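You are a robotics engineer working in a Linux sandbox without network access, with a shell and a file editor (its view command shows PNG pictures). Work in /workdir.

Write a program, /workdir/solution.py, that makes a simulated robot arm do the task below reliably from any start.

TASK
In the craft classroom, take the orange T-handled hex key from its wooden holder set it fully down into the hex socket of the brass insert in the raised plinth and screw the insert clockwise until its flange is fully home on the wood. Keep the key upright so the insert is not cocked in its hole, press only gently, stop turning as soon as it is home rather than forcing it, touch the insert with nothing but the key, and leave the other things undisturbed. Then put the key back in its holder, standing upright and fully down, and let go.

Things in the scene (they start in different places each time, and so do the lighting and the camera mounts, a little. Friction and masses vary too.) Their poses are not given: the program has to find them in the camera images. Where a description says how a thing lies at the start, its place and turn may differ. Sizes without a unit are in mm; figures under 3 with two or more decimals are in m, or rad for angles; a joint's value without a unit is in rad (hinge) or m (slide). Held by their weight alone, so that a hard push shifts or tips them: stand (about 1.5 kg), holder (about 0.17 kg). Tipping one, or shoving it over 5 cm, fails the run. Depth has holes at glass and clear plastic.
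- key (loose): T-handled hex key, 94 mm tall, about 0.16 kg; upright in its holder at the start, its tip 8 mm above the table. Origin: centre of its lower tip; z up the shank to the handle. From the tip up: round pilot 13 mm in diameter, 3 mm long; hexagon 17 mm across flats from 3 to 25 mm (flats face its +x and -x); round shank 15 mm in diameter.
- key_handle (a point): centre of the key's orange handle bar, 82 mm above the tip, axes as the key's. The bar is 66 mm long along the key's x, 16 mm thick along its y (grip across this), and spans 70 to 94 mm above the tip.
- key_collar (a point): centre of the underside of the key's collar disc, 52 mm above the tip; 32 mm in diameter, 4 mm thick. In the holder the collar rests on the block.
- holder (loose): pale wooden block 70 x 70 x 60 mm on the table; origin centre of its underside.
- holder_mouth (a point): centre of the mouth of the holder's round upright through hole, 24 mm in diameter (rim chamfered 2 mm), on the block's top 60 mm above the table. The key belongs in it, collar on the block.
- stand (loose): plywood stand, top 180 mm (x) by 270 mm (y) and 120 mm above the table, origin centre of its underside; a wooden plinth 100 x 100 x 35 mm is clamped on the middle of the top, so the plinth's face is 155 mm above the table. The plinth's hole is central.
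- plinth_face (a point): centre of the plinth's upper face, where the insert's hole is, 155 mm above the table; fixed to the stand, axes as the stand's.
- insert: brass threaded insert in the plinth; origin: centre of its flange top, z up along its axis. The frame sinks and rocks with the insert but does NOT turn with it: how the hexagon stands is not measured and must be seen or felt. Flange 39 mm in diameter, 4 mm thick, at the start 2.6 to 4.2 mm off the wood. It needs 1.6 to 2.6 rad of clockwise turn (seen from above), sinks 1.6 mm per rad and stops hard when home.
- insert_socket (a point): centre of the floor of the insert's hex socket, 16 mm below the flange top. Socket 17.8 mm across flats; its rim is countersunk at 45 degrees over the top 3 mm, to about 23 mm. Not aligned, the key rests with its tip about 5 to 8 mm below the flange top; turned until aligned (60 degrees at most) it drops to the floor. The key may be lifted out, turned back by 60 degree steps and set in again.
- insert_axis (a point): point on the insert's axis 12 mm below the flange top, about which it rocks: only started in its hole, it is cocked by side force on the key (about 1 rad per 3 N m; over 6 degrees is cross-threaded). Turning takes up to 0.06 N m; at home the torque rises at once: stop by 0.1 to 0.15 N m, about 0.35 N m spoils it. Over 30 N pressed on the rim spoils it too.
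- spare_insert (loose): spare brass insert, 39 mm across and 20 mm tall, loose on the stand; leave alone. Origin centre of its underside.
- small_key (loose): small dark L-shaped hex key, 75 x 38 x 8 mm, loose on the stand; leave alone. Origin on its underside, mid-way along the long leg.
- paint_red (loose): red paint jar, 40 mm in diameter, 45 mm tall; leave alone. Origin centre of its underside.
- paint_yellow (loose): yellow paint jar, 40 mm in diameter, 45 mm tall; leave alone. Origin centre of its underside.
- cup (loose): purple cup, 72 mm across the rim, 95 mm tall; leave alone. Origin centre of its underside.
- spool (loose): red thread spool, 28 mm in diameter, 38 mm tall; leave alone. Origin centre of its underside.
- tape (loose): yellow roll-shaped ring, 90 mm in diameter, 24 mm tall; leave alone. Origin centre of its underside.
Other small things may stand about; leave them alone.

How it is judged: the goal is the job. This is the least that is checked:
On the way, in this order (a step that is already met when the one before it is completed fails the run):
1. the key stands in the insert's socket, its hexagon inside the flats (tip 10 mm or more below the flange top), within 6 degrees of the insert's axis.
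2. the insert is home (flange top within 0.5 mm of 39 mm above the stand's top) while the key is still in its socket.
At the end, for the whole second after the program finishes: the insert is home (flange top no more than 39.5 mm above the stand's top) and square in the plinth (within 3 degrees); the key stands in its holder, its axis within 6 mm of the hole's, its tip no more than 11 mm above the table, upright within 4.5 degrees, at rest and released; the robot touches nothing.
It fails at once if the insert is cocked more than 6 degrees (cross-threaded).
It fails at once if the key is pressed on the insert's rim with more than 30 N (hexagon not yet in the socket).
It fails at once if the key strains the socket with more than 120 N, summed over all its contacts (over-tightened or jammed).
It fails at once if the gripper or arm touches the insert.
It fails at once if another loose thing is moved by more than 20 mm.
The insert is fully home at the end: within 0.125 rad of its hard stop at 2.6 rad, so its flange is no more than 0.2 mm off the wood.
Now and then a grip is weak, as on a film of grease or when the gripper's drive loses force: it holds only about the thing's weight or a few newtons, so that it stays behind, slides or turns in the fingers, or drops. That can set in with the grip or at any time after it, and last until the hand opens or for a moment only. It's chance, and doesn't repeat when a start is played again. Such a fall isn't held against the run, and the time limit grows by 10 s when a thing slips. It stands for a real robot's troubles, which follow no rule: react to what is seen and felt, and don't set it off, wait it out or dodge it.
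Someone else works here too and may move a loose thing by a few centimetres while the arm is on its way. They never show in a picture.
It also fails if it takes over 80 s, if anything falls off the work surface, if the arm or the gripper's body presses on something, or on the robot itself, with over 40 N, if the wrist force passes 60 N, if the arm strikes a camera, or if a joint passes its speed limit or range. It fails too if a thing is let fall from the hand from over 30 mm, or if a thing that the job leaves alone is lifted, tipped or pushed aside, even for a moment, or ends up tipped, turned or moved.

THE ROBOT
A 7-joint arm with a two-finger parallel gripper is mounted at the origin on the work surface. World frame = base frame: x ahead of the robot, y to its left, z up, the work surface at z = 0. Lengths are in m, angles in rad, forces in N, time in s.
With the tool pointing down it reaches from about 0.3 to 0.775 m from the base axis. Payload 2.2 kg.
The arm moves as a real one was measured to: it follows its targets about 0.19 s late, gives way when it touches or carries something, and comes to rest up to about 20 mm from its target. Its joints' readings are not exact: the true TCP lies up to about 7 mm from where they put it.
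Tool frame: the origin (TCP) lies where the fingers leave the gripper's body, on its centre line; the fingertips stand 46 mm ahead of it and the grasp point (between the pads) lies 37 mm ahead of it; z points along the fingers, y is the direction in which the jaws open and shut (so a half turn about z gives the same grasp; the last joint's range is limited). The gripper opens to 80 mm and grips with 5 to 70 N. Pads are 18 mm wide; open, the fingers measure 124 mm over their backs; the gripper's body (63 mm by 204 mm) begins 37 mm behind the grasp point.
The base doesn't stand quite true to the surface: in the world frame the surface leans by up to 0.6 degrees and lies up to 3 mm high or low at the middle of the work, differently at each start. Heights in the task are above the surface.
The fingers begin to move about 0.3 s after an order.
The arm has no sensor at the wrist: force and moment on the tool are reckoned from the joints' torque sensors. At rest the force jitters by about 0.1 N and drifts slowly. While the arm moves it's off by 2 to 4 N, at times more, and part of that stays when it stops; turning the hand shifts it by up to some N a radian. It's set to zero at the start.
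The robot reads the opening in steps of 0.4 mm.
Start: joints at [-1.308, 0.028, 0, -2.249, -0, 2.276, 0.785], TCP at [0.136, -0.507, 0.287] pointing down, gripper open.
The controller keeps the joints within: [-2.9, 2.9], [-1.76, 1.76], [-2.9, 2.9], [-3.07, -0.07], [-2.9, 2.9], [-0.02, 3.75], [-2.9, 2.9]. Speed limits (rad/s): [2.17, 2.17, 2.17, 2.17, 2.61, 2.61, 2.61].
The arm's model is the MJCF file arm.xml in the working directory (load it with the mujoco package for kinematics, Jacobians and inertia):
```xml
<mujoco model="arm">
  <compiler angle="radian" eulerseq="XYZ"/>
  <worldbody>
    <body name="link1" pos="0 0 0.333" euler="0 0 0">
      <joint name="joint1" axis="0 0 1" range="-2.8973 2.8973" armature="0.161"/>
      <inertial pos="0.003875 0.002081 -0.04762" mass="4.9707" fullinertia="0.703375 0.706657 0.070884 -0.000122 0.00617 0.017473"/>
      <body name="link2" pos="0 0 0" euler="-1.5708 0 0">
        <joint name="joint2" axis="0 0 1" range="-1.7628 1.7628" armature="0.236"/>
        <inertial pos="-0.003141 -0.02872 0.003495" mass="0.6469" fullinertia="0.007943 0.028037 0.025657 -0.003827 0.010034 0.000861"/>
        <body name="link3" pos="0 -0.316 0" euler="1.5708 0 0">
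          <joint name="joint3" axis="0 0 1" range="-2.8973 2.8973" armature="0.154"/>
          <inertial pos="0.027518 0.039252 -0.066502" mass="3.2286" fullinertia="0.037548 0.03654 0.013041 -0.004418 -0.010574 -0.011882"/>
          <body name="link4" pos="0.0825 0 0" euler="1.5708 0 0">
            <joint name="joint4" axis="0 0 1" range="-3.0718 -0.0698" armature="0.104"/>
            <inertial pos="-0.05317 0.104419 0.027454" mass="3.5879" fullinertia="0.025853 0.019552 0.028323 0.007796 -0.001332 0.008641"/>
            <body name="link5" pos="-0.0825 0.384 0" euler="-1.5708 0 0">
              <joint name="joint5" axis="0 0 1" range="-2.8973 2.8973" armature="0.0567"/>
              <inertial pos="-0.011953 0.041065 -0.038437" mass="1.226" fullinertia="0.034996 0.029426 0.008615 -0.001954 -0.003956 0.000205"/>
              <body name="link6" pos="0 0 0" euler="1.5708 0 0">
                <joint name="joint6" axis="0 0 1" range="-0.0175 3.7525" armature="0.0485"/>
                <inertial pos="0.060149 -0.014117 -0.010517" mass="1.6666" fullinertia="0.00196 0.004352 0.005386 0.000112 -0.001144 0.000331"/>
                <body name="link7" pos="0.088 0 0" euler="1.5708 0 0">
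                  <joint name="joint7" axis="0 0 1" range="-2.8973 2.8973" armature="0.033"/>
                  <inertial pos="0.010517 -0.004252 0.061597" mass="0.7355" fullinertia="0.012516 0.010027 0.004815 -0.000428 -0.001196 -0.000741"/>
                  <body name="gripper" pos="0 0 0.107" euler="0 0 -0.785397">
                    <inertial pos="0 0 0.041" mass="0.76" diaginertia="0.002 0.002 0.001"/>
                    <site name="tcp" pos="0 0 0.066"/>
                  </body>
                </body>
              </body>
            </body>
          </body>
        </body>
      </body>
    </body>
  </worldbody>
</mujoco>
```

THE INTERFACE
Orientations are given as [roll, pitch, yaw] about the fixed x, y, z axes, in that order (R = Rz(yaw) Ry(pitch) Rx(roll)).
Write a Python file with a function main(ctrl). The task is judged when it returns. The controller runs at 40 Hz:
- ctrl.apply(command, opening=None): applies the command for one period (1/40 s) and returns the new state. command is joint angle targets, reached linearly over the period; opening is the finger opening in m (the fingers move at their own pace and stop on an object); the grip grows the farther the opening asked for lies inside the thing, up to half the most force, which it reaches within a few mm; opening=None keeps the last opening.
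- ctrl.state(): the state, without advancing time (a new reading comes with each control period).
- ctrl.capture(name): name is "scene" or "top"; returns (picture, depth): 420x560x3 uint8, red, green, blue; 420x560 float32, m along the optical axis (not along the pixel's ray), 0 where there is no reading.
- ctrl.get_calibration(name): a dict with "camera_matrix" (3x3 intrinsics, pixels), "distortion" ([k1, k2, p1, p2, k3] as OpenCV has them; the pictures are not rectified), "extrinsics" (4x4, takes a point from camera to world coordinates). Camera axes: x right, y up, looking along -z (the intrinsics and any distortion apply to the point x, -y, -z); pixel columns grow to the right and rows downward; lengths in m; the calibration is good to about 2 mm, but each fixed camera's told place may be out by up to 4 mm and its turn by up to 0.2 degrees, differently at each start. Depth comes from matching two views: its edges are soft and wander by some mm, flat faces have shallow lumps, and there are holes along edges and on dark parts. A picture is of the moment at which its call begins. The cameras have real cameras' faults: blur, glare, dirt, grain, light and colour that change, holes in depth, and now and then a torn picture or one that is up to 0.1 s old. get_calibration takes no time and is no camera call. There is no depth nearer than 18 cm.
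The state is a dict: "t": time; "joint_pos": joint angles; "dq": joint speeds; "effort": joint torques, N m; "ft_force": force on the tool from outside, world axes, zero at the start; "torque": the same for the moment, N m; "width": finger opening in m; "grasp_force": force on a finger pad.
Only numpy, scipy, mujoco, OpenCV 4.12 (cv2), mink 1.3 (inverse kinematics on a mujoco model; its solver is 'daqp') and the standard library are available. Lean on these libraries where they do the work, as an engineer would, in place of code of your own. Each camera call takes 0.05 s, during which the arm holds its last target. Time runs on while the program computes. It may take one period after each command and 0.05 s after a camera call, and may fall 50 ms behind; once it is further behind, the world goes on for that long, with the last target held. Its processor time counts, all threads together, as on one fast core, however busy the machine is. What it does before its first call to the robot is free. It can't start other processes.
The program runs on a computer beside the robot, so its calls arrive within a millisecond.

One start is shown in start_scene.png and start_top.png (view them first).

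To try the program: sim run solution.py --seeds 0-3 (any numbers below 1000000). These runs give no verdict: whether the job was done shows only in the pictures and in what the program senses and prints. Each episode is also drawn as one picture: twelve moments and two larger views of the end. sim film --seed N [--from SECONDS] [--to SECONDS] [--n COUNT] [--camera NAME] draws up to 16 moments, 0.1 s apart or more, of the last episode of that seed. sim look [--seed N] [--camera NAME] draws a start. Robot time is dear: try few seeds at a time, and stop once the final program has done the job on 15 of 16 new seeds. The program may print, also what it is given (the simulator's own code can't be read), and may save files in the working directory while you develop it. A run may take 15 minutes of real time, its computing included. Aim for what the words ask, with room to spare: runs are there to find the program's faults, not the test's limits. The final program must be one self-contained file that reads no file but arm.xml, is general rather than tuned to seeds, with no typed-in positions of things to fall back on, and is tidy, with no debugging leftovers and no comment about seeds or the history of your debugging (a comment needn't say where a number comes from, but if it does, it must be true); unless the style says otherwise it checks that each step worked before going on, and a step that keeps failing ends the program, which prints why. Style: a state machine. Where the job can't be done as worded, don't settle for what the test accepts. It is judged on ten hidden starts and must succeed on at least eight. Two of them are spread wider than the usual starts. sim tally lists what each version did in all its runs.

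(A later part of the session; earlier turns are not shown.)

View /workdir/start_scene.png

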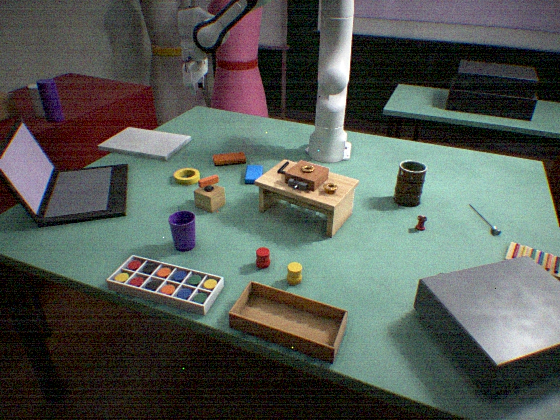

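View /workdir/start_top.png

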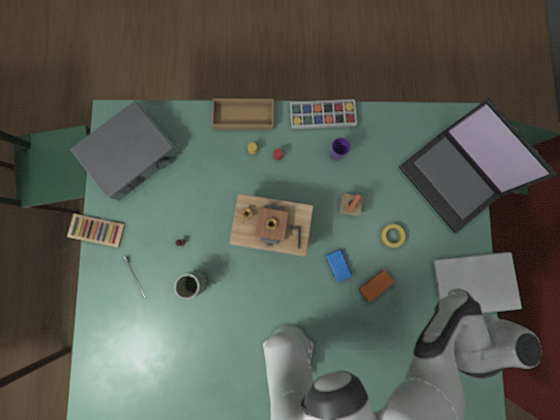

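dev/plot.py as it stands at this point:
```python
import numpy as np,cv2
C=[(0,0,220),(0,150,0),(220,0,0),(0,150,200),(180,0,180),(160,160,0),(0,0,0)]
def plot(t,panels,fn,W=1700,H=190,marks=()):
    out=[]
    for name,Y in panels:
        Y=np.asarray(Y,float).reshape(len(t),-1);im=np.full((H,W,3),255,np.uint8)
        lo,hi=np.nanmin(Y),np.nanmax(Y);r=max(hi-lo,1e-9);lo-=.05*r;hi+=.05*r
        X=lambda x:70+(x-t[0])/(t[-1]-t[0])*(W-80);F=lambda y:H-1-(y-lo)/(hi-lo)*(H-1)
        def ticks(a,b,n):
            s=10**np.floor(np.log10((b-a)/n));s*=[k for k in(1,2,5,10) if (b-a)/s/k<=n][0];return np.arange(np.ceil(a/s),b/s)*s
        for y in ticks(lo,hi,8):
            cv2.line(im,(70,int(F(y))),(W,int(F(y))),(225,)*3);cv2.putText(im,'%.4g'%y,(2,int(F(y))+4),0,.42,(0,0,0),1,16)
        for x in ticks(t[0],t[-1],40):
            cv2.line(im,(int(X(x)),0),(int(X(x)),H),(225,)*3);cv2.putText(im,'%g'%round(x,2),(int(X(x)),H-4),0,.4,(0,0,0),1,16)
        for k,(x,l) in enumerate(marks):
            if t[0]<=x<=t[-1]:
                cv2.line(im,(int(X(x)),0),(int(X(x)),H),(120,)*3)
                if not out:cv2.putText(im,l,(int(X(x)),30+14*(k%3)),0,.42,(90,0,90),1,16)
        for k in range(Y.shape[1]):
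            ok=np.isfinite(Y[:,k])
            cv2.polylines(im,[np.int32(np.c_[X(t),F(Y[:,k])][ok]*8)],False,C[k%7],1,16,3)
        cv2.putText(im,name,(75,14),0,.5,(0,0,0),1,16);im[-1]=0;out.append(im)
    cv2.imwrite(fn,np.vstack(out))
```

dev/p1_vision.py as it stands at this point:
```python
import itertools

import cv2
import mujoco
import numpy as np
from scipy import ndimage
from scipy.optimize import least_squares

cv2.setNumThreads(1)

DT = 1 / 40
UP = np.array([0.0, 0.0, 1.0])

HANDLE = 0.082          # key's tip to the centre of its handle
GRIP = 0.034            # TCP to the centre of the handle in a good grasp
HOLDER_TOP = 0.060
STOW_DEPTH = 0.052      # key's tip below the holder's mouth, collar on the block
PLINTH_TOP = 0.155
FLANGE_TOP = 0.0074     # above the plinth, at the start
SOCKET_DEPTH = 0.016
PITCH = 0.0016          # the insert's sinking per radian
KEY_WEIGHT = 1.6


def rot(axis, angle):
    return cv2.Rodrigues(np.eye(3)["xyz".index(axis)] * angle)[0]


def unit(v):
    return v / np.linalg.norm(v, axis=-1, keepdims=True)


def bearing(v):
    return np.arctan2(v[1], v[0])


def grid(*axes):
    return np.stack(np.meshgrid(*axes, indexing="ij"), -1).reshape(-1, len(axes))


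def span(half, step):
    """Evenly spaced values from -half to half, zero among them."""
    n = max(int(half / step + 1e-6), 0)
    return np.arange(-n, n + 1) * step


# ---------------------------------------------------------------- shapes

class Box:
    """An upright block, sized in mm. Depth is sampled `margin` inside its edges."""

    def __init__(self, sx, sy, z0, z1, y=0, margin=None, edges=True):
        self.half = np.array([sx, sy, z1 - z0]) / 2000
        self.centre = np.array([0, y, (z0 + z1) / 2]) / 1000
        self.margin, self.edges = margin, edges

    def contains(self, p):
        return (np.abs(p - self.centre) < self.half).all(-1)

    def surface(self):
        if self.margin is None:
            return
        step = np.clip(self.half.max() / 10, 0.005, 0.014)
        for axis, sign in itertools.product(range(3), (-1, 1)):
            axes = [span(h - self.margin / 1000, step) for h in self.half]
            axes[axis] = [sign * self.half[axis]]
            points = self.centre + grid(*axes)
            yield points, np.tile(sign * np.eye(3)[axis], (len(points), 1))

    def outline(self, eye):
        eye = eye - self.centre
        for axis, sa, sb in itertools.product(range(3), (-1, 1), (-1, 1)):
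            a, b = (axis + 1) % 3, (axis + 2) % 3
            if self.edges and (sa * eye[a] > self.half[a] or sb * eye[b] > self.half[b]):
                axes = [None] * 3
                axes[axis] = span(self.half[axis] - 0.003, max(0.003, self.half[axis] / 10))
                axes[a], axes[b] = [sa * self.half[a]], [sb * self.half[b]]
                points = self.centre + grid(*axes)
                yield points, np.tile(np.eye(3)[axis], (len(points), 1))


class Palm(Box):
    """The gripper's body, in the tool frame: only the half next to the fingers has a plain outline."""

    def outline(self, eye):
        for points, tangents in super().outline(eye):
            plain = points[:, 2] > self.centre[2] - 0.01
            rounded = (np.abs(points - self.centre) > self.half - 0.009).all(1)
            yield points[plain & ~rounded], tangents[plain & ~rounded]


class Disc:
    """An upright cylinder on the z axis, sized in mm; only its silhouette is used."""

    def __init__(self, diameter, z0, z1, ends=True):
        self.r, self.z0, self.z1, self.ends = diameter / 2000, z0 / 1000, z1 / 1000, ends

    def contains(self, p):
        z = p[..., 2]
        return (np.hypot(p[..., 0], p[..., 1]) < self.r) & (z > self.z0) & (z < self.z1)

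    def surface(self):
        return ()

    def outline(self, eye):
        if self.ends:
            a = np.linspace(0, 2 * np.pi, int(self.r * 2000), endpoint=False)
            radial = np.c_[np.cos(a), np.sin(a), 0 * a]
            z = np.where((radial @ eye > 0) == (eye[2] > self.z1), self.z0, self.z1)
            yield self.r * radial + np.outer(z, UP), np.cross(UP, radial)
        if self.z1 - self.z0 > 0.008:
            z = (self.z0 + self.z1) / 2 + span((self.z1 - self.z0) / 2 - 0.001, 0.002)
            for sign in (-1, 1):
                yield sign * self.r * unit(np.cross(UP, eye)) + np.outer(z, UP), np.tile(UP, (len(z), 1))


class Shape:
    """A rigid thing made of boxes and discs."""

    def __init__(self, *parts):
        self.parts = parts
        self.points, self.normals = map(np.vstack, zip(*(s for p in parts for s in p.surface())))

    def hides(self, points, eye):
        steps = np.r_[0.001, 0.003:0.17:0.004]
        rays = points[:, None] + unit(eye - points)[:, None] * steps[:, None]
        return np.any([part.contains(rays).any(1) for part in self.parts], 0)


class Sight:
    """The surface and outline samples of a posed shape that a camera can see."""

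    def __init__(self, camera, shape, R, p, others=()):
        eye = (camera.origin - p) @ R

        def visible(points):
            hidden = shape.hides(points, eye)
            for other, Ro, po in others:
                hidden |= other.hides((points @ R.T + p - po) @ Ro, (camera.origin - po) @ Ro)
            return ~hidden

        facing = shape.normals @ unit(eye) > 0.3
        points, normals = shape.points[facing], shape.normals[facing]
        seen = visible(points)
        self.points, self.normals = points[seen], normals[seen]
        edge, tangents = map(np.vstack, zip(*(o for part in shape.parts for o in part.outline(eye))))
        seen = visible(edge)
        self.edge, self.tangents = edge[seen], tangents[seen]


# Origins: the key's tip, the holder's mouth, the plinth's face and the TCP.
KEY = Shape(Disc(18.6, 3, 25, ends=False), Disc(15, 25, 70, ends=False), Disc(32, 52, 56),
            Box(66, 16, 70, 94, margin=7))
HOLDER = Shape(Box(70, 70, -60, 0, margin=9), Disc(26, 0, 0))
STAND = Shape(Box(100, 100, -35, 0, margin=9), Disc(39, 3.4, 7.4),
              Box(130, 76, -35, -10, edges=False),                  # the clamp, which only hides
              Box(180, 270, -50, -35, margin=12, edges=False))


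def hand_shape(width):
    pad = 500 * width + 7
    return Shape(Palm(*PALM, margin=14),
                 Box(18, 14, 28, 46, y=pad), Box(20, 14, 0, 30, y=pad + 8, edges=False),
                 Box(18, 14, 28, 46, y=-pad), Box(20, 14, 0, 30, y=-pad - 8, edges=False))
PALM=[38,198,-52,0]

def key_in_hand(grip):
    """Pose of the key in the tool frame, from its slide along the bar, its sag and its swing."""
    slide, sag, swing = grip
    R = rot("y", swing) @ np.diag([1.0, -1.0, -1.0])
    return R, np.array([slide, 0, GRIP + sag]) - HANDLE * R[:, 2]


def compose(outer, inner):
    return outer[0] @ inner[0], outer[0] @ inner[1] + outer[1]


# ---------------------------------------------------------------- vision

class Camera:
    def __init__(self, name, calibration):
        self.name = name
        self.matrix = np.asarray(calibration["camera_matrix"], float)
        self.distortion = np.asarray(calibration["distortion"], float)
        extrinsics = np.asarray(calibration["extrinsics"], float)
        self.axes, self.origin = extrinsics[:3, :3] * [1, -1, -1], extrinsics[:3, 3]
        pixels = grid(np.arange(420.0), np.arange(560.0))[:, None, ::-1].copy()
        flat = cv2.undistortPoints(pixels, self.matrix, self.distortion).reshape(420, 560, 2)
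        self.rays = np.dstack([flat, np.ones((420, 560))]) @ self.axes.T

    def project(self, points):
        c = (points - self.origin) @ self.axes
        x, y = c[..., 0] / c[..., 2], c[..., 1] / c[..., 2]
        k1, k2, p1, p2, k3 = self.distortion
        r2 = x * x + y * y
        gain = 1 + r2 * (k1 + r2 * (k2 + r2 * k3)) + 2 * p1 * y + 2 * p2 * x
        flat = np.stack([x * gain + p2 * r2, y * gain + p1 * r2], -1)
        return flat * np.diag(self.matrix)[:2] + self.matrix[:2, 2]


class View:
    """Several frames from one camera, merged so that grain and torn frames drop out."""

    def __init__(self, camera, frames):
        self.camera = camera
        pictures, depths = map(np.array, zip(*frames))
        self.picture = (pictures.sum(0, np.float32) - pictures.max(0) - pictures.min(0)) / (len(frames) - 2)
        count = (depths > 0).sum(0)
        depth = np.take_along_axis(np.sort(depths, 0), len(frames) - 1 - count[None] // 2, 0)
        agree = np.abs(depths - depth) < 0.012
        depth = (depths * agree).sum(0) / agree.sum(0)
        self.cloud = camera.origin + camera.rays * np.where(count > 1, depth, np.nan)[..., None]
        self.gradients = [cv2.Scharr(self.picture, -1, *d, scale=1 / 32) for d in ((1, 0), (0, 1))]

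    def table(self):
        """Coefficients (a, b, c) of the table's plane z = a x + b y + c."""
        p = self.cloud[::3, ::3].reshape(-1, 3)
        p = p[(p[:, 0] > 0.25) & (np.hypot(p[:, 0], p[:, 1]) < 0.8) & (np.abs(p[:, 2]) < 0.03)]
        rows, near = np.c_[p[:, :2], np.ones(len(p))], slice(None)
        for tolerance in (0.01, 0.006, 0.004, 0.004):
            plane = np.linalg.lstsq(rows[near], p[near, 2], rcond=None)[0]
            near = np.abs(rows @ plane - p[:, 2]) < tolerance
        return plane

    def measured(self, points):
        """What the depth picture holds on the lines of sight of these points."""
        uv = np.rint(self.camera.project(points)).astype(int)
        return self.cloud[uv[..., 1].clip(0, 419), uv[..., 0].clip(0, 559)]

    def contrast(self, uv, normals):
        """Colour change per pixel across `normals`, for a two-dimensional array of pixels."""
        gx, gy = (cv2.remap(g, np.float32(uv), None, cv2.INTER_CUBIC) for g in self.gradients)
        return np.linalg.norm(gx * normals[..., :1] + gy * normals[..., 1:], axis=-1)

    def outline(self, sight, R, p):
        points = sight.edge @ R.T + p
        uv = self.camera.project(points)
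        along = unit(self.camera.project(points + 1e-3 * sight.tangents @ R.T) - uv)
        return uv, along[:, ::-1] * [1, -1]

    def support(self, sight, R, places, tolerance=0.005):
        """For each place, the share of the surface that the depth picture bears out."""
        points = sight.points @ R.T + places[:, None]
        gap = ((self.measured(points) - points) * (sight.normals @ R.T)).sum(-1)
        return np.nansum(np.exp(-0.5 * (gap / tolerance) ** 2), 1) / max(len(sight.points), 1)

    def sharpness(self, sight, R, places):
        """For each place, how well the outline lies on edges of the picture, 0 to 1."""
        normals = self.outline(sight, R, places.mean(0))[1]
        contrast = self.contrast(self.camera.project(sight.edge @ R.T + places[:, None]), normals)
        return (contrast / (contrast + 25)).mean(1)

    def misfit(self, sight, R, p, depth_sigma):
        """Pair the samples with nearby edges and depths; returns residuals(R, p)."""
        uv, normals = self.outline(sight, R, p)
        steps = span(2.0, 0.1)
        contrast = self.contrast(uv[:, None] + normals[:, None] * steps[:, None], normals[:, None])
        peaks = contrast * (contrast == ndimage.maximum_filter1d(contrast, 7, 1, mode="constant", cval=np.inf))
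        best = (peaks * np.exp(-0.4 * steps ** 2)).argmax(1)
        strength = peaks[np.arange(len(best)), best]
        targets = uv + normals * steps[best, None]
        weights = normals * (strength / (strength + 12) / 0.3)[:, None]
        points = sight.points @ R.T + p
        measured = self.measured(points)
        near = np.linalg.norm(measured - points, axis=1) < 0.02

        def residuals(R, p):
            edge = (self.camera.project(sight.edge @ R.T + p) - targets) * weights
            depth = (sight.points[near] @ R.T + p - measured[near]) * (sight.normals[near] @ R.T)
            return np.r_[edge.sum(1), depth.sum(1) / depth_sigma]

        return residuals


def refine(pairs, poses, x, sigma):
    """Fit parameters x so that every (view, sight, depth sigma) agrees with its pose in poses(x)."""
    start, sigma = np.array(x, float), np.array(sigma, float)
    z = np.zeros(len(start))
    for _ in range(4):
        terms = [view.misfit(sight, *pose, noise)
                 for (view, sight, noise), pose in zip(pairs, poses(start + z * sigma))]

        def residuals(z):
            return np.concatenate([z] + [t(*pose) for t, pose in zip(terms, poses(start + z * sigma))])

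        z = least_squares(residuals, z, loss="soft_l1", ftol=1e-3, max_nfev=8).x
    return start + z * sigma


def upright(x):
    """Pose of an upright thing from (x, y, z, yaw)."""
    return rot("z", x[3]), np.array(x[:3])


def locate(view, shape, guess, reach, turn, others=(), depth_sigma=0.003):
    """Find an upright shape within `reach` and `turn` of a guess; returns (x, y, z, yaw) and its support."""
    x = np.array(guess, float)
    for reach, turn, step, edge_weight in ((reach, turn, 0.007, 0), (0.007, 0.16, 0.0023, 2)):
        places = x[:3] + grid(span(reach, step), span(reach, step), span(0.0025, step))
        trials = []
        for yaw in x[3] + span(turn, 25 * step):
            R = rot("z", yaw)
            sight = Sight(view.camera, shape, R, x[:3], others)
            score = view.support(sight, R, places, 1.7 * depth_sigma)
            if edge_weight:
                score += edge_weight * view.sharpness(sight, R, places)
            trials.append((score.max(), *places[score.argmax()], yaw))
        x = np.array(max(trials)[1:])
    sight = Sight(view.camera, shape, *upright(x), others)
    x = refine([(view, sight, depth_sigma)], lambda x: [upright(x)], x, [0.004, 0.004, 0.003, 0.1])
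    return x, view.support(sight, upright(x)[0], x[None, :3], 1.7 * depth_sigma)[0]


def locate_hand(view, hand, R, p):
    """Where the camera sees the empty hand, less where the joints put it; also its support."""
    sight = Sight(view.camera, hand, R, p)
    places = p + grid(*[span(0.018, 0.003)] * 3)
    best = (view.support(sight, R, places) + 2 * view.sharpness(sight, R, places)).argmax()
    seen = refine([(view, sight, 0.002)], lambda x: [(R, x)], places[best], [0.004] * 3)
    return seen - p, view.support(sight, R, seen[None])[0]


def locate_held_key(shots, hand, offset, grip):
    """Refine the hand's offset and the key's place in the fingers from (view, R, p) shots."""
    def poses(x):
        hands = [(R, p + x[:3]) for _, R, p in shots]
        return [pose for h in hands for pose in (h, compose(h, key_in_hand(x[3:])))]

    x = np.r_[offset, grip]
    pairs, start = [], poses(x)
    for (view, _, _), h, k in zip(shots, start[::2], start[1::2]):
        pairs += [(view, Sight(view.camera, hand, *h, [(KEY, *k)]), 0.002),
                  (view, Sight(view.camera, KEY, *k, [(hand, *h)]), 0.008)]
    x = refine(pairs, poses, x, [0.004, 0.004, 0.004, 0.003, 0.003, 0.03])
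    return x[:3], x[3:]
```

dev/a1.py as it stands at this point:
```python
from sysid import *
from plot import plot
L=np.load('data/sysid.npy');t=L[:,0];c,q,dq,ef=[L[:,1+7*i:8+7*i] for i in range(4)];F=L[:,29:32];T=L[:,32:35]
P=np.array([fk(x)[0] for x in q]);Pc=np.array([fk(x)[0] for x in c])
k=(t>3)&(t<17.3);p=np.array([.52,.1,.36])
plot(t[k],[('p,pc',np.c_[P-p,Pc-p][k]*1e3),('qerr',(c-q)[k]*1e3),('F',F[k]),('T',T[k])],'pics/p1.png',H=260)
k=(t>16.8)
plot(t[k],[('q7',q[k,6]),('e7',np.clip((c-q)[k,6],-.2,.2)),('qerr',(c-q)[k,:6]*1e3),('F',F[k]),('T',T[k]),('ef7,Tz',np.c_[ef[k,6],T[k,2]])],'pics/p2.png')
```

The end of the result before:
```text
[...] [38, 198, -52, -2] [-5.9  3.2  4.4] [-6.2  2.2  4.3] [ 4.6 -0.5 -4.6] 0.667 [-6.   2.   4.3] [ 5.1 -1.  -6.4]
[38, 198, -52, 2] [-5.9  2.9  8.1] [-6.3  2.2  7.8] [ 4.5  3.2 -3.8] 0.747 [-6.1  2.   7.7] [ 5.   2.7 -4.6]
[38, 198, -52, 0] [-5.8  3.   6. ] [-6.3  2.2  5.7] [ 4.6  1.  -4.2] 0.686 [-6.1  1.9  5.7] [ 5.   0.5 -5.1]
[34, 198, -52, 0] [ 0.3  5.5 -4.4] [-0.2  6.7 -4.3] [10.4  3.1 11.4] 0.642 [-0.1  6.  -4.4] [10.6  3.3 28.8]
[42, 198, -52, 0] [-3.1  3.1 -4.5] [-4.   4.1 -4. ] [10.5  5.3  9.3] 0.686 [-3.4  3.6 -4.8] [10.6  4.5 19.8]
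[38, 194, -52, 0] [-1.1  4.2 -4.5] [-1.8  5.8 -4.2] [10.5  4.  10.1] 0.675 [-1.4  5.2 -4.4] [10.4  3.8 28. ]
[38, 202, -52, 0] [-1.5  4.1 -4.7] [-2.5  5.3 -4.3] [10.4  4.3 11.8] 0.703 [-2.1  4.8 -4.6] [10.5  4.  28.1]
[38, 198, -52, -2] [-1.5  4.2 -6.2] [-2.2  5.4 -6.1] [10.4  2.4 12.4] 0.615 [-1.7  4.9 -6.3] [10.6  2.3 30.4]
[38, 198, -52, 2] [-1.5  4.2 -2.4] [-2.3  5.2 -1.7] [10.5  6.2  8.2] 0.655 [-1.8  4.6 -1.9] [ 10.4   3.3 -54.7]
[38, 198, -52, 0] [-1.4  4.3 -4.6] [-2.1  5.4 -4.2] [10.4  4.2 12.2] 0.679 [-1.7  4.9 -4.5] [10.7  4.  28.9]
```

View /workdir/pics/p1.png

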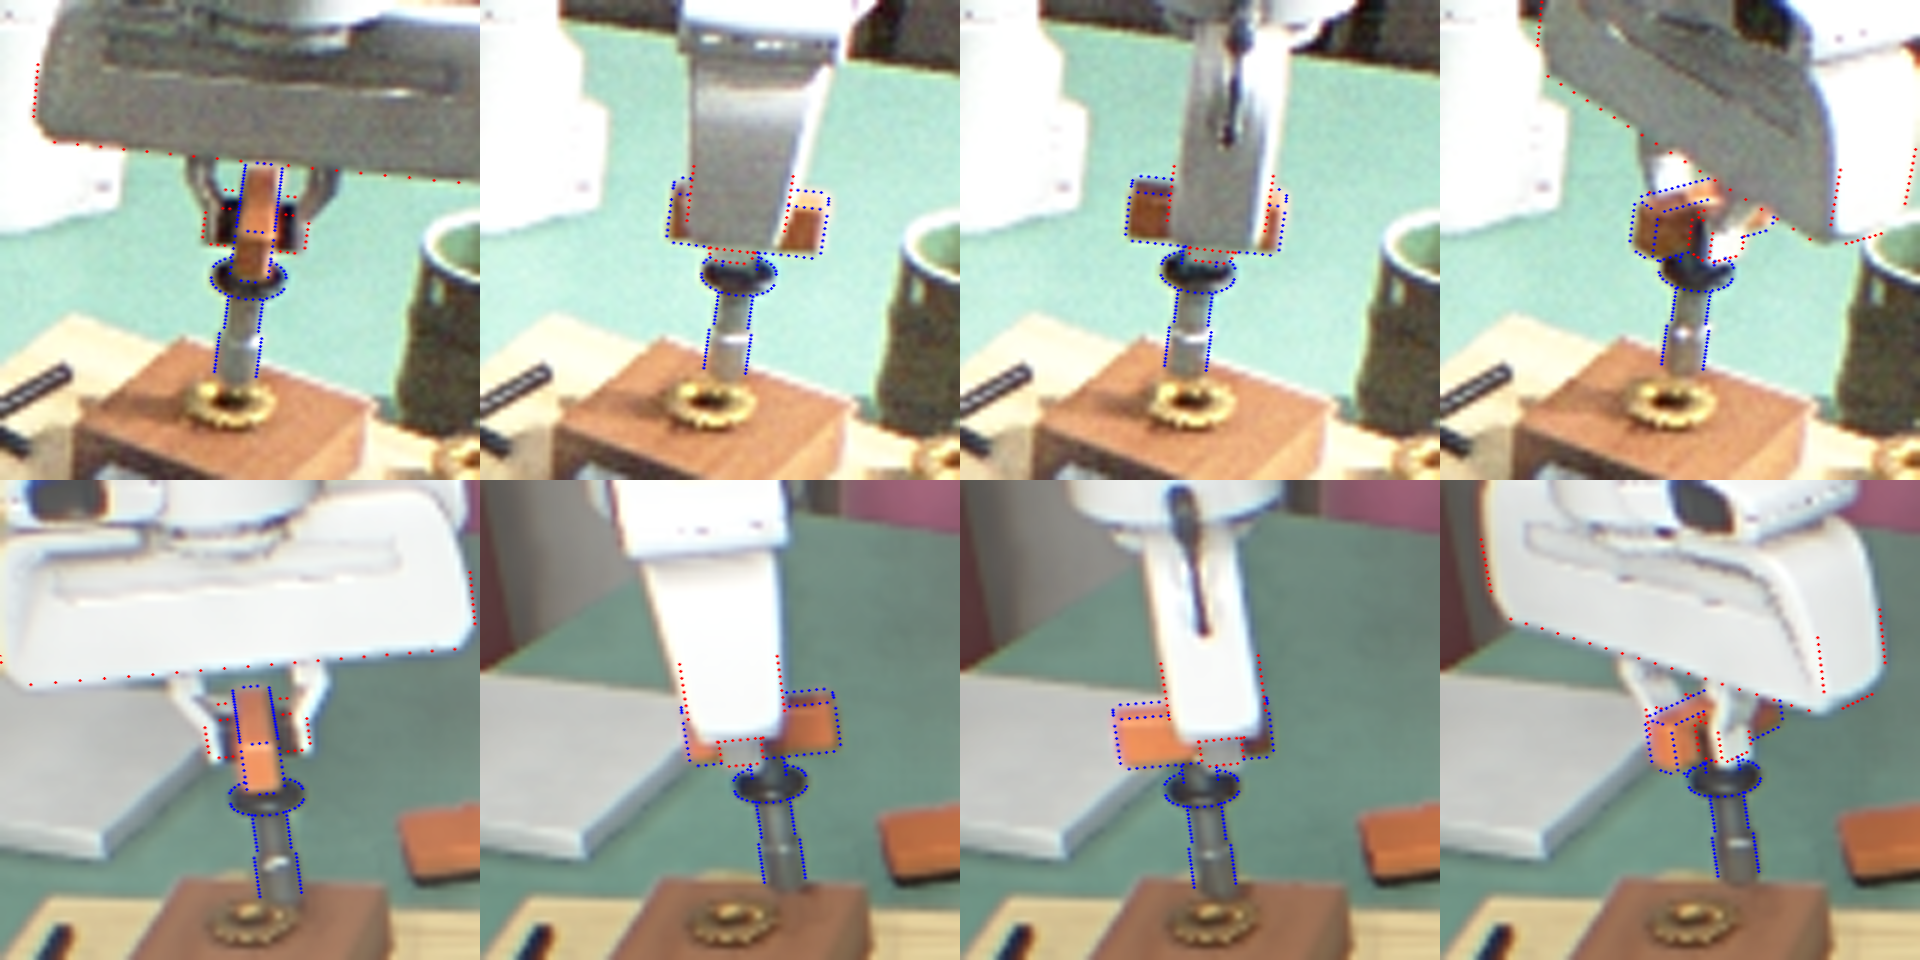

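```bash
cd /workdir; python - <<'E'
s=open('dev/p1_vision.py').read()
s=s.replace("Palm(*PALM, margin=14)","Palm(37, 198, -52, -2, margin=14)").replace("PALM=[38,198,-52,0]\n","\n")
s=s[:s.index('def locate_held_key')]+'''def locate_held_key(shots, hand, offset, grip):
    """From (view, R, p) shots: the hand's offset, the key's place in the fingers, and how clearly it showed."""
    shifts = grid(span(0.015, 0.0025), [0], span(0.015, 0.0025) + 0.005)
    trials = []
    for swing in span(0.6, 0.06):
        score = -0.02 * abs(swing - grip[2]) - 0.5 * np.linalg.norm(shifts[:, ::2] - grip[:2], axis=1)
        for view, R, p in shots:
            Rk, pk = compose((R, p + offset), key_in_hand((0, 0, swing)))
            sight = Sight(view.camera, KEY, Rk, pk, [(hand, R, p + offset)])
            score += view.sharpness(sight, Rk, pk + shifts @ R.T) / len(shots)
        trials.append((score.max(), *shifts[score.argmax(), ::2], swing))
    clarity, *grip = max(trials)

    def poses(x):
        hands = [(R, p + x[:3]) for _, R, p in shots]
        return [pose for h in hands for pose in (h, compose(h, key_in_hand(x[3:])))]

    x = np.r_[offset, grip]
    pairs, start = [], poses(x)
    for (view, _, _), h, k in zip(shots, start[::2], start[1::2]):
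        pairs += [(view, Sight(view.camera, hand, *h, [(KEY, *k)]), 0.002),
                  (view, Sight(view.camera, KEY, *k, [(hand, *h)]), 0.008)]
    x = refine(pairs, poses, x, [0.004, 0.004, 0.004, 0.003, 0.003, 0.02])
    return x[:3], x[3:], clarity


class HeightMap:
    """The top camera's points within the arm's reach, for finding things by their heights."""

    CELL, REACH = 0.005, 0.88

    def __init__(self, view):
        self.plane = view.table()
        distance = np.hypot(view.cloud[..., 0], view.cloud[..., 1])
        inside = (distance > 0.2) & (distance < self.REACH)
        self.xy, self.colour = view.cloud[inside][:, :2], view.picture[inside]
        self.height = view.cloud[inside][:, 2] - self.xy @ self.plane[:2] - self.plane[2]

    def between(self, low, high):
        return (self.height > low) & (self.height < high)

    def around(self, centre, radius):
        return np.linalg.norm(self.xy - centre, axis=1) < radius

    def share(self, mask, inner, outer):
        """For each cell, the share of the points in a ring about it that lie in the mask."""
        radius = np.hypot(*np.mgrid[-18:19, -18:19]) * self.CELL
        ring = np.float32((radius >= inner) & (radius < outer))
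        n = round(2 * self.REACH / self.CELL) + 1
        cells = np.rint((self.xy + self.REACH) / self.CELL).astype(int) @ [n, 1]
        part, whole = (cv2.filter2D(np.float32(np.bincount(c, minlength=n * n).reshape(n, n)), -1, ring)
                       for c in (cells[mask], cells))
        return part / (whole + 10)

    def peak(self, score):
        return np.array(np.unravel_index(score.argmax(), score.shape)) * self.CELL - self.REACH

    def long_axis(self, mask):
        return bearing(np.linalg.eigh(np.cov(self.xy[mask].T))[1][:, 1])

    def stand(self):
        """(x, y, yaw) of the plinth, or None."""
        plinth, board = self.between(0.143, 0.17), self.between(0.108, 0.135)
        score = self.share(plinth, 0, 0.055) * self.share(board, 0.07, 0.09)
        if score.max() < 0.3:
            return None
        centre = self.xy[plinth & self.around(self.peak(score), 0.08)].mean(0)
        return np.r_[centre, self.long_axis(board & self.around(centre, 0.165)) + np.pi / 2]

    def stowed_key(self):
        """(x, y, yaw) of the orange handle above its holder, or None."""
        handle = self.between(0.088, 0.115) & (self.colour[:, 0] > 1.25 * self.colour[:, 1])
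        score = self.share(handle, 0, 0.033) * self.share(self.between(0.05, 0.07), 0, 0.04)
        score *= self.share(self.between(-0.02, 0.04), 0.055, 0.07)
        if score.max() < 0.025:
            return None
        handle &= self.around(self.peak(score), 0.05)
        return np.r_[self.xy[handle].mean(0), self.long_axis(handle)]
'''
open('dev/p1_vision.py','w').write(s)
E
cat > dev/p2_arm.py <<'E'


# ---------------------------------------------------------------- arm

class Failure(Exception):
    """The job cannot go on."""


class Arm:
    """Makes the soft, sticky arm follow a reference closely, by inverting a model of its servo.

    Poses (R, p) are those of the key's tip, or of where it would be if the key were held.
    """

    JOINT_STIFFNESS = np.diag([40.0, 30, 50, 25, 35, 25, 10])
    JOINT_DAMPING = np.diag([4.0, 6, 5, 5, 3, 2, 1])
    TOOL_STIFFNESS = np.diag([400.0] * 3 + [15.0] * 3)
    TOOL_DAMPING = np.diag([37.0] * 3 + [2.0] * 3)
    FRICTION = np.array([0.76, 1.05, 0.72, 0.87, 1.1, 0.98, 0.44])
    DELAY = 0.07
    SPEED = np.array([1.3, 1.0, 1.0, 1.2, 1.5, 1.5, 1.9])

    def __init__(self, ctrl, model):
        self.ctrl, self.model, self.data = ctrl, model, mujoco.MjData(model)
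        self.state = ctrl.state()
        self.references = [self.q] * 4
        self.commands = [np.r_[self.time, self.q]]
        self.bias = np.zeros(7)         # integral torque
        self.grip = np.zeros(3)         # see key_in_hand
        self.opening = 0.06
        self.payload = 0.0
        self.twist = 0.0                # the last joint's drive torque: its friction plus its load

    @property
    def q(self):
        return np.array(self.state["joint_pos"])

    @property
    def time(self):
        return self.state["t"]

    @property
    def reference(self):
        return self.references[-1]

    def tcp(self, q):
        self.data.qpos[:] = q
        mujoco.mj_kinematics(self.model, self.data)
        return self.data.site_xmat[0].reshape(3, 3).copy(), self.data.site_xpos[0].copy()

    def pose(self, q):
        return compose(self.tcp(q), key_in_hand(self.grip))

    def tip(self):
        return self.pose(self.q)[1]

    def jacobian(self, q):
        self.data.qpos[:] = q
        mujoco.mj_fwdPosition(self.model, self.data)
        J = np.zeros((6, 7))
        mujoco.mj_jacSite(self.model, self.data, J[:3], J[3:], 0)
        return J

    def solve(self, R, p, seed=None):
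        """Joint angles for a pose. The third joint is kept still, so that fewer joints have to unstick."""
        Rk, pk = key_in_hand(self.grip)
        R, p = R @ Rk.T, p - R @ Rk.T @ pk
        q = np.array(self.reference if seed is None else seed, float)
        for _ in range(60):
            Rq, pq = self.tcp(q)
            error = np.r_[p - pq, cv2.Rodrigues(R @ Rq.T)[0].ravel()]
            if np.abs(error).max() < 2e-6:
                low, high = self.model.jnt_range.T
                if (q > low + 0.04).all() and (q < high - 0.04).all():
                    return q
                break
            J = self.jacobian(q) * [1, 1, 0, 1, 1, 1, 1]
            q += np.clip(np.linalg.lstsq(J, error, rcond=None)[0], -0.2, 0.2)
        raise Failure(f"the place {p.round(3)} is out of reach")

    def solve_upright(self, p, yaw):
        a = bearing(p)
        return self.solve(rot("z", yaw), p, [a, 0.2, 0, -2, 0, 2.2, a + np.pi / 4 - yaw])

    def step(self, reference, push=0.0, firm=1.0, learn=1.0, twist=0.0):
        """One control period. `firm` and `learn` weight the joints' feedback and integral action;
        `push` adds a downward force and `twist` a torque on the last joint."""
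        q, t, past = self.q, self.time, self.references
        J = self.jacobian(q)
        K = self.JOINT_STIFFNESS + J.T @ self.TOOL_STIFFNESS @ J
        D = self.JOINT_DAMPING + J.T @ self.TOOL_DAMPING @ J
        error = (0.8 * past[0] + 0.2 * past[1] - q) * firm      # against the reference DELAY ago
        speed = (reference - past[-1]) / DT
        inertia = np.zeros(7)
        mujoco.mj_mulM(self.model, self.data, inertia, (reference - 2 * past[-1] + past[-2]) / DT ** 2)
        self.bias += learn * 2.5 * DT * np.diag(K) * (error.clip(-0.008, 0.008) - error.clip(-0.0006, 0.0006))
        torque = (D @ speed + inertia * firm + self.bias + 0.6 * K @ error + J[2] * (self.payload - push)
                  + 0.9 * self.FRICTION * np.clip((speed / 6 + error) / 0.001, -1, 1))
        torque[6] += twist
        command = reference + np.linalg.solve(K, torque)
        self.state = self.ctrl.apply(command, self.opening)
        self.references = past[1:] + [reference]
        self.commands = self.commands[-7:] + [np.r_[self.time, command]]

        times, *sent = np.transpose(self.commands)
        acting = [np.interp((t + self.time) / 2 - self.DELAY, times, c) for c in sent]
        self.twist = K[6] @ (acting - (q + self.q) / 2) - D[6] @ (self.q - q) / (self.time - t)

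    def hold(self, seconds, **how):
        for _ in range(round(seconds / DT)):
            self.step(self.reference, **how)

    def settle(self, tolerance=0.0008, patience=0.7):
        goal = self.pose(self.reference)[1]
        self.hold(0.1)
        for _ in range(round(patience / DT)):
            before = self.q
            self.step(self.reference)
            if np.linalg.norm(self.tip() - goal) < tolerance and np.abs(self.q - before).max() < 0.01 * DT:
                break

    def rest_here(self):
        self.references = [self.q] * 4

    @staticmethod
    def ramp(seconds):
        u = np.linspace(0, 1, int(seconds / DT) + 2)[1:]
        return u ** 3 * (10 - 15 * u + 6 * u * u)

    def swing(self, goal):
        """References along a straight line in joint space."""
        start = self.reference
        seconds = (np.abs(goal - start) / self.SPEED).max()
        for u in self.ramp(max(1.9 * seconds, 1.5 * seconds ** 0.5, 0.3)):
            yield start + u * (goal - start)

    def line(self, p, R=None, speed=0.2):
        """References that take the tip along a straight line."""
        R0, p0 = self.pose(self.reference)
        turn = np.zeros(3) if R is None else cv2.Rodrigues(R @ R0.T)[0]
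        length = np.linalg.norm(p - p0)
        for u in self.ramp(max(1.9 * length / speed, 3 * length ** 0.5, 0.3 + np.linalg.norm(turn))):
            yield self.solve(cv2.Rodrigues(u * turn)[0] @ R0, p0 + u * (p - p0))

    def follow(self, references, **how):
        for reference in references:
            self.step(reference, **how)


class Press:
    """Lowers the key until it is stopped, then leans on it with a set force, giving way sideways."""

    RATE = 2500     # N per m by which the tip is held back

    def __init__(self, arm):
        self.arm = arm
        self.R, self.p = arm.pose(arm.reference)
        self.aim = self.p[2]
        self.heights = []

    def step(self, force, speed, spin=0.0):
        tip = self.arm.tip()
        self.aim -= speed * DT
        self.p[2] = min(self.p[2], max(self.aim, tip[2] - 0.0005 - 0.1 * speed))
        self.aim = max(self.aim, self.p[2] - force / self.RATE)
        push = self.RATE * (self.p[2] - self.aim)
        free = max(0.0, 1 - push / 2.5)
        self.p[:2] += (1 - free) * 4 * DT * (tip - self.p)[:2]
        self.R = rot("z", -spin * DT) @ self.R
        self.arm.step(self.arm.solve(self.R, self.p), push, firm=free, learn=0)
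        self.heights.append(tip[2])
        return push > 0.9 * force and len(self.heights) > 8 and self.heights[-8] - tip[2] < 0.0002

    def until_stopped(self, force, speed, lowest):
        """True if the key came to rest above the height `lowest`."""
        for _ in range(round(6 / DT)):
            if self.step(force, speed):
                return True
            if self.heights[-1] < lowest:
                break
        return False
E
cat > dev/p3_job.py <<'E'


# ---------------------------------------------------------------- the job

class Job:
    """The state machine: each state is a method that returns the next one."""

    TRAVEL = 0.195      # height of the key's tip on the way
    MAX_VISITS = 5

    def __init__(self, ctrl):
        self.ctrl = ctrl
        self.arm = Arm(ctrl, mujoco.MjModel.from_xml_path("arm.xml"))
        self.top, self.scene = (Camera(name, ctrl.get_calibration(name)) for name in ("top", "scene"))
        self.offset = np.zeros(3)
        self.home = False

    def run(self):
        state, visits = self.survey, {}
        while state:
            name = state.__name__
            visits[name] = visits.get(name, 0) + 1
            if visits[name] > self.MAX_VISITS:
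                raise Failure(f"'{name}' keeps failing")
            self.say(name)
            state = state()

    def say(self, text):
        print(f"{self.arm.time:5.1f} s  {text}")

    def look(self, camera, frames=5):
        return View(camera, [self.ctrl.capture(camera.name) for _ in range(frames)])

    def shot(self):
        self.arm.settle(0.002)
        before = self.arm.q
        view = self.look(self.scene)
        return view, *self.arm.tcp((before + self.ctrl.state()["joint_pos"]) / 2)

    def above_table(self, place, height):
        return np.r_[place[:2], self.table @ [*place[:2], 1] + height]

    def facing_camera(self, place):
        return bearing(self.scene.origin - place[:3])

    def survey(self):
        heights = HeightMap(self.look(self.top))
        self.table = self.look(self.scene, 3).table()
        stand, key = heights.stand(), heights.stowed_key()
        if stand is None or key is None:
            return self.survey
        self.stand = np.r_[self.above_table(stand, PLINTH_TOP), stand[2]]
        self.holder = np.r_[self.above_table(key, HOLDER_TOP), 0]
        self.key_yaw = key[2]
        return self.approach

    def approach(self):
        arm = self.arm
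        arm.follow(arm.swing(arm.solve_upright(self.above_table(self.holder, 0.17), self.facing_camera(self.holder))))
        arm.follow(arm.line(self.above_table(self.holder, 0.065), speed=0.3))
        return self.grasp

    def grasp(self):
        arm = self.arm
        view, R, p = self.shot()
        hand = hand_shape(arm.state["width"])
        self.offset, a = locate_hand(view, hand, R, p)
        others = [(hand, R, p + self.offset)]
        self.holder, b = locate(view, HOLDER, self.holder, 0.07, 0.8, others)
        key, c = locate(view, KEY, np.r_[self.holder[:3] - STOW_DEPTH * UP, self.key_yaw], 0, 0.4,
                        others + [(HOLDER, *upright(self.holder))], 0.006)
        self.say(f"{self.offset*1e3} {self.holder*1e3} {key*1e3} {a:.2f} {b:.2f} {c:.2f}")
        now = bearing(R[:, 0])
        yaw = now + (key[3] - now + np.pi / 2) % np.pi - np.pi / 2
        tip = (key[:3] + self.holder[:3] - STOW_DEPTH * UP) / 2 - self.offset
        arm.follow(arm.swing(arm.solve_upright(tip + 0.04 * UP, yaw)))
        arm.follow(arm.line(tip))
        arm.opening = 0.03
        arm.settle()
        arm.opening = 0.008
        arm.hold(0.8, learn=0)
        self.say(f"{arm.state['width']} {arm.state['grasp_force']}")
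        arm.payload = KEY_WEIGHT
        arm.follow(arm.line(self.above_table(tip, self.TRAVEL), speed=0.25))
        return self.aim

    def sight_key(self, place, height):
        arm = self.arm
        shots, yaw = [], self.facing_camera(place)
        for turn in sorted((0, 1.3), reverse=False):
            arm.follow(arm.swing(arm.solve_upright(self.above_table(place, height) - self.offset, yaw + turn)))
            shots.append(self.shot())
        hand = hand_shape(arm.state["width"])
        offset, a = locate_hand(shots[0][0], hand, *shots[0][1:])
        self.offset, arm.grip, c = locate_held_key(shots, hand, offset, arm.grip)
        self.say(f"{offset*1e3} {self.offset*1e3} grip {arm.grip*1e3} {a:.2f} {c:.2f}")
        view, R, p = shots[-1]
        h = (R, p + self.offset)
        return view, [(hand, *h), (KEY, *compose(h, key_in_hand(arm.grip)))]

    def aim(self):
        arm = self.arm
        view, others = self.sight_key(self.stand, self.TRAVEL - 0.01)
        self.stand, a = locate(view, STAND, self.stand, 0.06, 0.36, others)
        self.say(f"{self.stand*1e3} {a:.2f}")
        self.flange = self.stand[:3] + FLANGE_TOP * UP - self.offset
        arm.follow(arm.swing(arm.solve_upright(self.flange + 0.008 * UP, bearing(self.stand) + np.pi / 4 + 1.7)))
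        arm.settle()
        return self.seat

    def seat(self):
        arm = self.arm
        press = Press(arm)
        press.until_stopped(5, 0.012, self.flange[2] - 0.025)
        self.say(f"touch {(arm.tip()-self.flange)*1e3}")
        rest, self.first = arm.tip()[2], arm.q[6]
        while rest > self.flange[2] - 0.0125 and arm.tip()[2] > rest - 0.0025 and arm.q[6] - self.first < 1.25:
            press.step(3.5, 0.012, 0.45)
        for _ in range(5):
            press.step(3.5, 0.012, -0.45)
        press.until_stopped(4, 0.012, self.flange[2] - 0.025)
        self.say(f"floor {(arm.tip()-self.flange)*1e3} {arm.q[6]-self.first:.2f}")
        if arm.tip()[2] > self.flange[2] - 0.0125:
            raise Failure("not in")
        return self.turn

    def turn(self):
        arm = self.arm
        R, p = arm.pose(arm.q)
        R = rot("z", bearing(R[:, 0]))
        arm.rest_here()
        if LOOSE:
            arm.opening, arm.payload = 0.0163, 0
        arm.follow(arm.line(p, R), learn=0)
        arm.hold(0.3, learn=0)
        speed, tw, firm = 0, [], np.r_[np.ones(6), 0]
        slow = 0
        while arm.q[6] < 2.75:
            want = 0.7 if arm.reference[6] - self.first < 1.4 else 0.12
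            speed += np.clip(want - speed, -2 * DT, 2 * DT)
            R, p = rot("z", -speed * DT) @ R, p - speed * DT * PITCH * UP
            arm.step(arm.solve(R, p), firm=firm, learn=0)
            tw.append(arm.twist)
            slow += want < .2
            if slow > 40 and arm.twist > np.median(tw[-30:]) + 0.05:
                break
        self.say("stop")
        q = arm.reference.copy()
        q[6] = arm.q[6]
        arm.references = [q] * 4
        arm.hold(0.3, firm=firm, learn=0)
        for x in np.linspace(.2,.6,80):
            arm.step(q, firm=firm, learn=0, twist=x-arm.bias[6])
        arm.follow(arm.line(p, rot("z", 0.1) @ R), learn=0)
        arm.opening, arm.payload = 0.008, KEY_WEIGHT
        arm.hold(0.5, learn=0)
        Press(arm).until_stopped(4, 0.012, self.flange[2] - 0.025)
        self.say(f"floor {(arm.tip()-self.flange)*1e3} {arm.q[6]-self.first:.2f}")
        arm.follow(arm.line(self.above_table(p, self.TRAVEL), speed=0.08))
        return self.stow

    def stow(self):
        arm = self.arm
        arm.follow(arm.swing(arm.solve_upright(self.above_table(self.holder, self.TRAVEL), self.facing_camera(self.holder))))
        view, others = self.sight_key(self.holder, 0.085)
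        self.holder, a = locate(view, HOLDER, self.holder, 0.07, 0.8, others)
        self.say(f"{self.holder*1e3} {a:.2f}")
        mouth = self.holder[:3] - self.offset
        arm.follow(arm.line(mouth + 0.008 * UP))
        arm.settle()
        Press(arm).until_stopped(3, 0.025, mouth[2] - 0.06)
        self.say(f"stow {(arm.tip()-mouth)*1e3}")
        arm.rest_here()
        arm.opening, arm.payload = 0.06, 0
        arm.hold(0.8, learn=0)
        arm.follow(arm.line(arm.tip() + 0.08 * UP))


def main(ctrl):
    try:
        Job(ctrl).run()
    except Failure as failure:
        print(f"Stopped: {failure}")
E
cat > dev/wrap.py <<'E'

# ---- development logging
import pickle,traceback,os
np.set_printoptions(precision=1,suppress=True,linewidth=160)
LOG=[];MARK=[];VIEWS=[]
_step=Arm.step
def step(s,r,push=0.0,**k):
    _step(s,r,push,**k);x=s.state
    LOG.append(np.r_[x['t'],s.commands[-1][1:],x['joint_pos'],x['dq'],x['effort'],x['ft_force'],x['torque'],r,x['width'],x['grasp_force'],s.opening,s.bias,s.twist,push,s.tip(),s.pose(r)[1]])
Arm.step=step
_say=Job.say
def say(s,t):MARK.append((s.arm.time,t[:10]));_say(s,t)
Job.say=say
_look=Job.look
def look(s,*a):
    v=_look(s,*a);VIEWS.append((s.arm.time,v,s.arm.q,s.arm.state['width']));return v
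Job.look=look
_main=main
def main(ctrl):
    try:_main(ctrl)
    finally:
        cams={v.camera.name:v.camera for _,v,_,_ in VIEWS}
        tag='%d'%(cams['top'].origin[0]*1e7);print('tag',tag)
        cal={n:dict(camera_matrix=c.matrix,distortion=c.distortion,extrinsics=np.c_[c.axes*[1,-1,-1],c.origin]) for n,c in cams.items()}
        V=[(t,v.camera.name,np.uint8(v.picture+.5),np.uint16(np.clip(np.nan_to_num((v.cloud-v.camera.origin)@v.camera.axes[:,2]),0,6)*1e4),q,w) for t,v,q,w in VIEWS[:40]]
        pickle.dump(dict(log=np.array(LOG),marks=MARK,views=V,cal=cal),open(f'data/r_{tag}.pkl','wb'))
E
cat > dev/go.sh <<'E'
cd /workdir; cat dev/p1_vision.py dev/p2_arm.py dev/p3_job.py > solution.py; cat solution.py dev/wrap.py > dev/run.py; echo "$2" >> dev/run.py
sim run dev/run.py --seeds $1 | tee dev/last.txt | tee -a dev/all.txt
awk '/^seed [0-9]+:/{s=$2+0} /^ +tag /{system("mv data/r_"$2".pkl data/s"s".pkl")}' dev/last.txt
E
cat > dev/show.py <<'E'
import sys,pickle,numpy as np
from plot import plot
D=pickle.load(open(f'data/s{sys.argv[1]}.pkl','rb'));L=D['log'];L=L[(L[:,0]>float(sys.argv[2]))&(L[:,0]<float(sys.argv[3]))];t=L[:,0]
o=np.median(L[:,54:57],0);P=np.clip((L[:,54:57]-o)*1e3,-25,25);Pr=np.clip((L[:,57:60]-o)*1e3,-25,25)
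plot(t,[('z,ref,push',np.c_[P[:,2],Pr[:,2],L[:,53]]),('xy,ref',np.c_[P[:,:2],Pr[:,:2]].clip(-6,6)),('q7',L[:,14]),('twist',L[:,52].clip(.3,1.2)),('w-16,gf',np.c_[(L[:,42]*1e3-16).clip(-5,15),L[:,43].clip(0,40)]),('F',L[:,29:32])],sys.argv[4] if len(sys.argv)>4 else 'pics/p1.png',marks=D['marks'],H=170)
E
bash dev/go.sh 0 LOOSE=1; bash dev/go.sh 1 LOOSE=0
```

```text
seed 0: ran (48.61 s, 1.36 s of it while the program computed)
  peaks (forces smoothed over 0.04 s; joint_speed as a share of its limit): {'wrist_N': 5.84, 'joint_speed': 0.72}
  printed:
      0.0 s  survey
      0.0 s  approach
      3.2 s  grasp
      3.4 s  [-4.8  5.3  8.1] [455.1 -65.3  68.  589.5] [ 454.1  -66.6   14.5 1602.7] 0.72 0.79 0.92
      7.0 s  0.015884 34.97081995010376
      8.5 s  aim
     12.4 s  [-5.4  3.   4.2] [-5.6  1.9  3.9] grip [-1.9 -4.4 41.8] 0.76 0.70
     12.4 s  [ 481.9  252.   166.  2854.2] 0.91
     14.8 s  seat
     16.6 s  touch [-0.3  0.1 -6.7]
     18.4 s  floor [  0.1   0.2 -14. ] 0.56
     18.4 s  turn
     32.6 s  stop
     36.1 s  floor [  1.3  -0.1 -17.9] 2.79
     37.5 s  stow
     41.5 s  [-5.   6.1  8.3] [-4.8  5.8  7.2] grip [-4.   1.5 69.7] 0.71 0.70
     41.5 s  [453.7 -65.5  66.6 583.6] 0.92
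     45.7 s  stow [  0.8   0.5 -51. ]
    tag 3732312
seed 0 drawn, picture: /workdir/pics/film_15_0.png
1 run
seed 1: ran (44.59 s, 1.32 s of it while the program computed)
  peaks (forces smoothed over 0.04 s; joint_speed as a share of its limit): {'wrist_N': 5.83, 'joint_speed': 0.72}
  printed:
      0.0 s  survey
      0.0 s  approach
      4.2 s  grasp
      4.3 s  [-5.9  0.9 -5.2] [451.1 293.9  58.3 244. ] [ 451.2  293.6    3.3 2916.7] 0.74 0.80 0.91
      7.4 s  0.015884 34.498043060302734
      8.8 s  aim
     12.8 s  [-0.9  4.9 -6.3] [-1.3  5.1 -5.9] grip [ 1.5  0.9 30.3] 0.80 0.53
     12.8 s  [ 591.8 -259.8  150.1 3411.7] 0.90
     14.4 s  seat
     15.9 s  touch [-0.1  0.2 -5.7]
     16.9 s  floor [  0.6   0.5 -13. ] 0.17
     16.9 s  turn
     27.8 s  stop
     31.5 s  floor [  2.9  -2.2 -19.2] 2.36
     32.6 s  stow
     37.0 s  [-6.   1.3 -5.2] [-5.9  1.3 -5. ] grip [0.8 0.5 8.7] 0.74 0.60
     37.0 s  [450.9 293.6  57.  250.8] 0.93
     41.6 s  stow [ -0.9  -0.2 -52.1]
    tag 3685041
seed 1 drawn, picture: /workdir/pics/film_16_1.png
1 run
```

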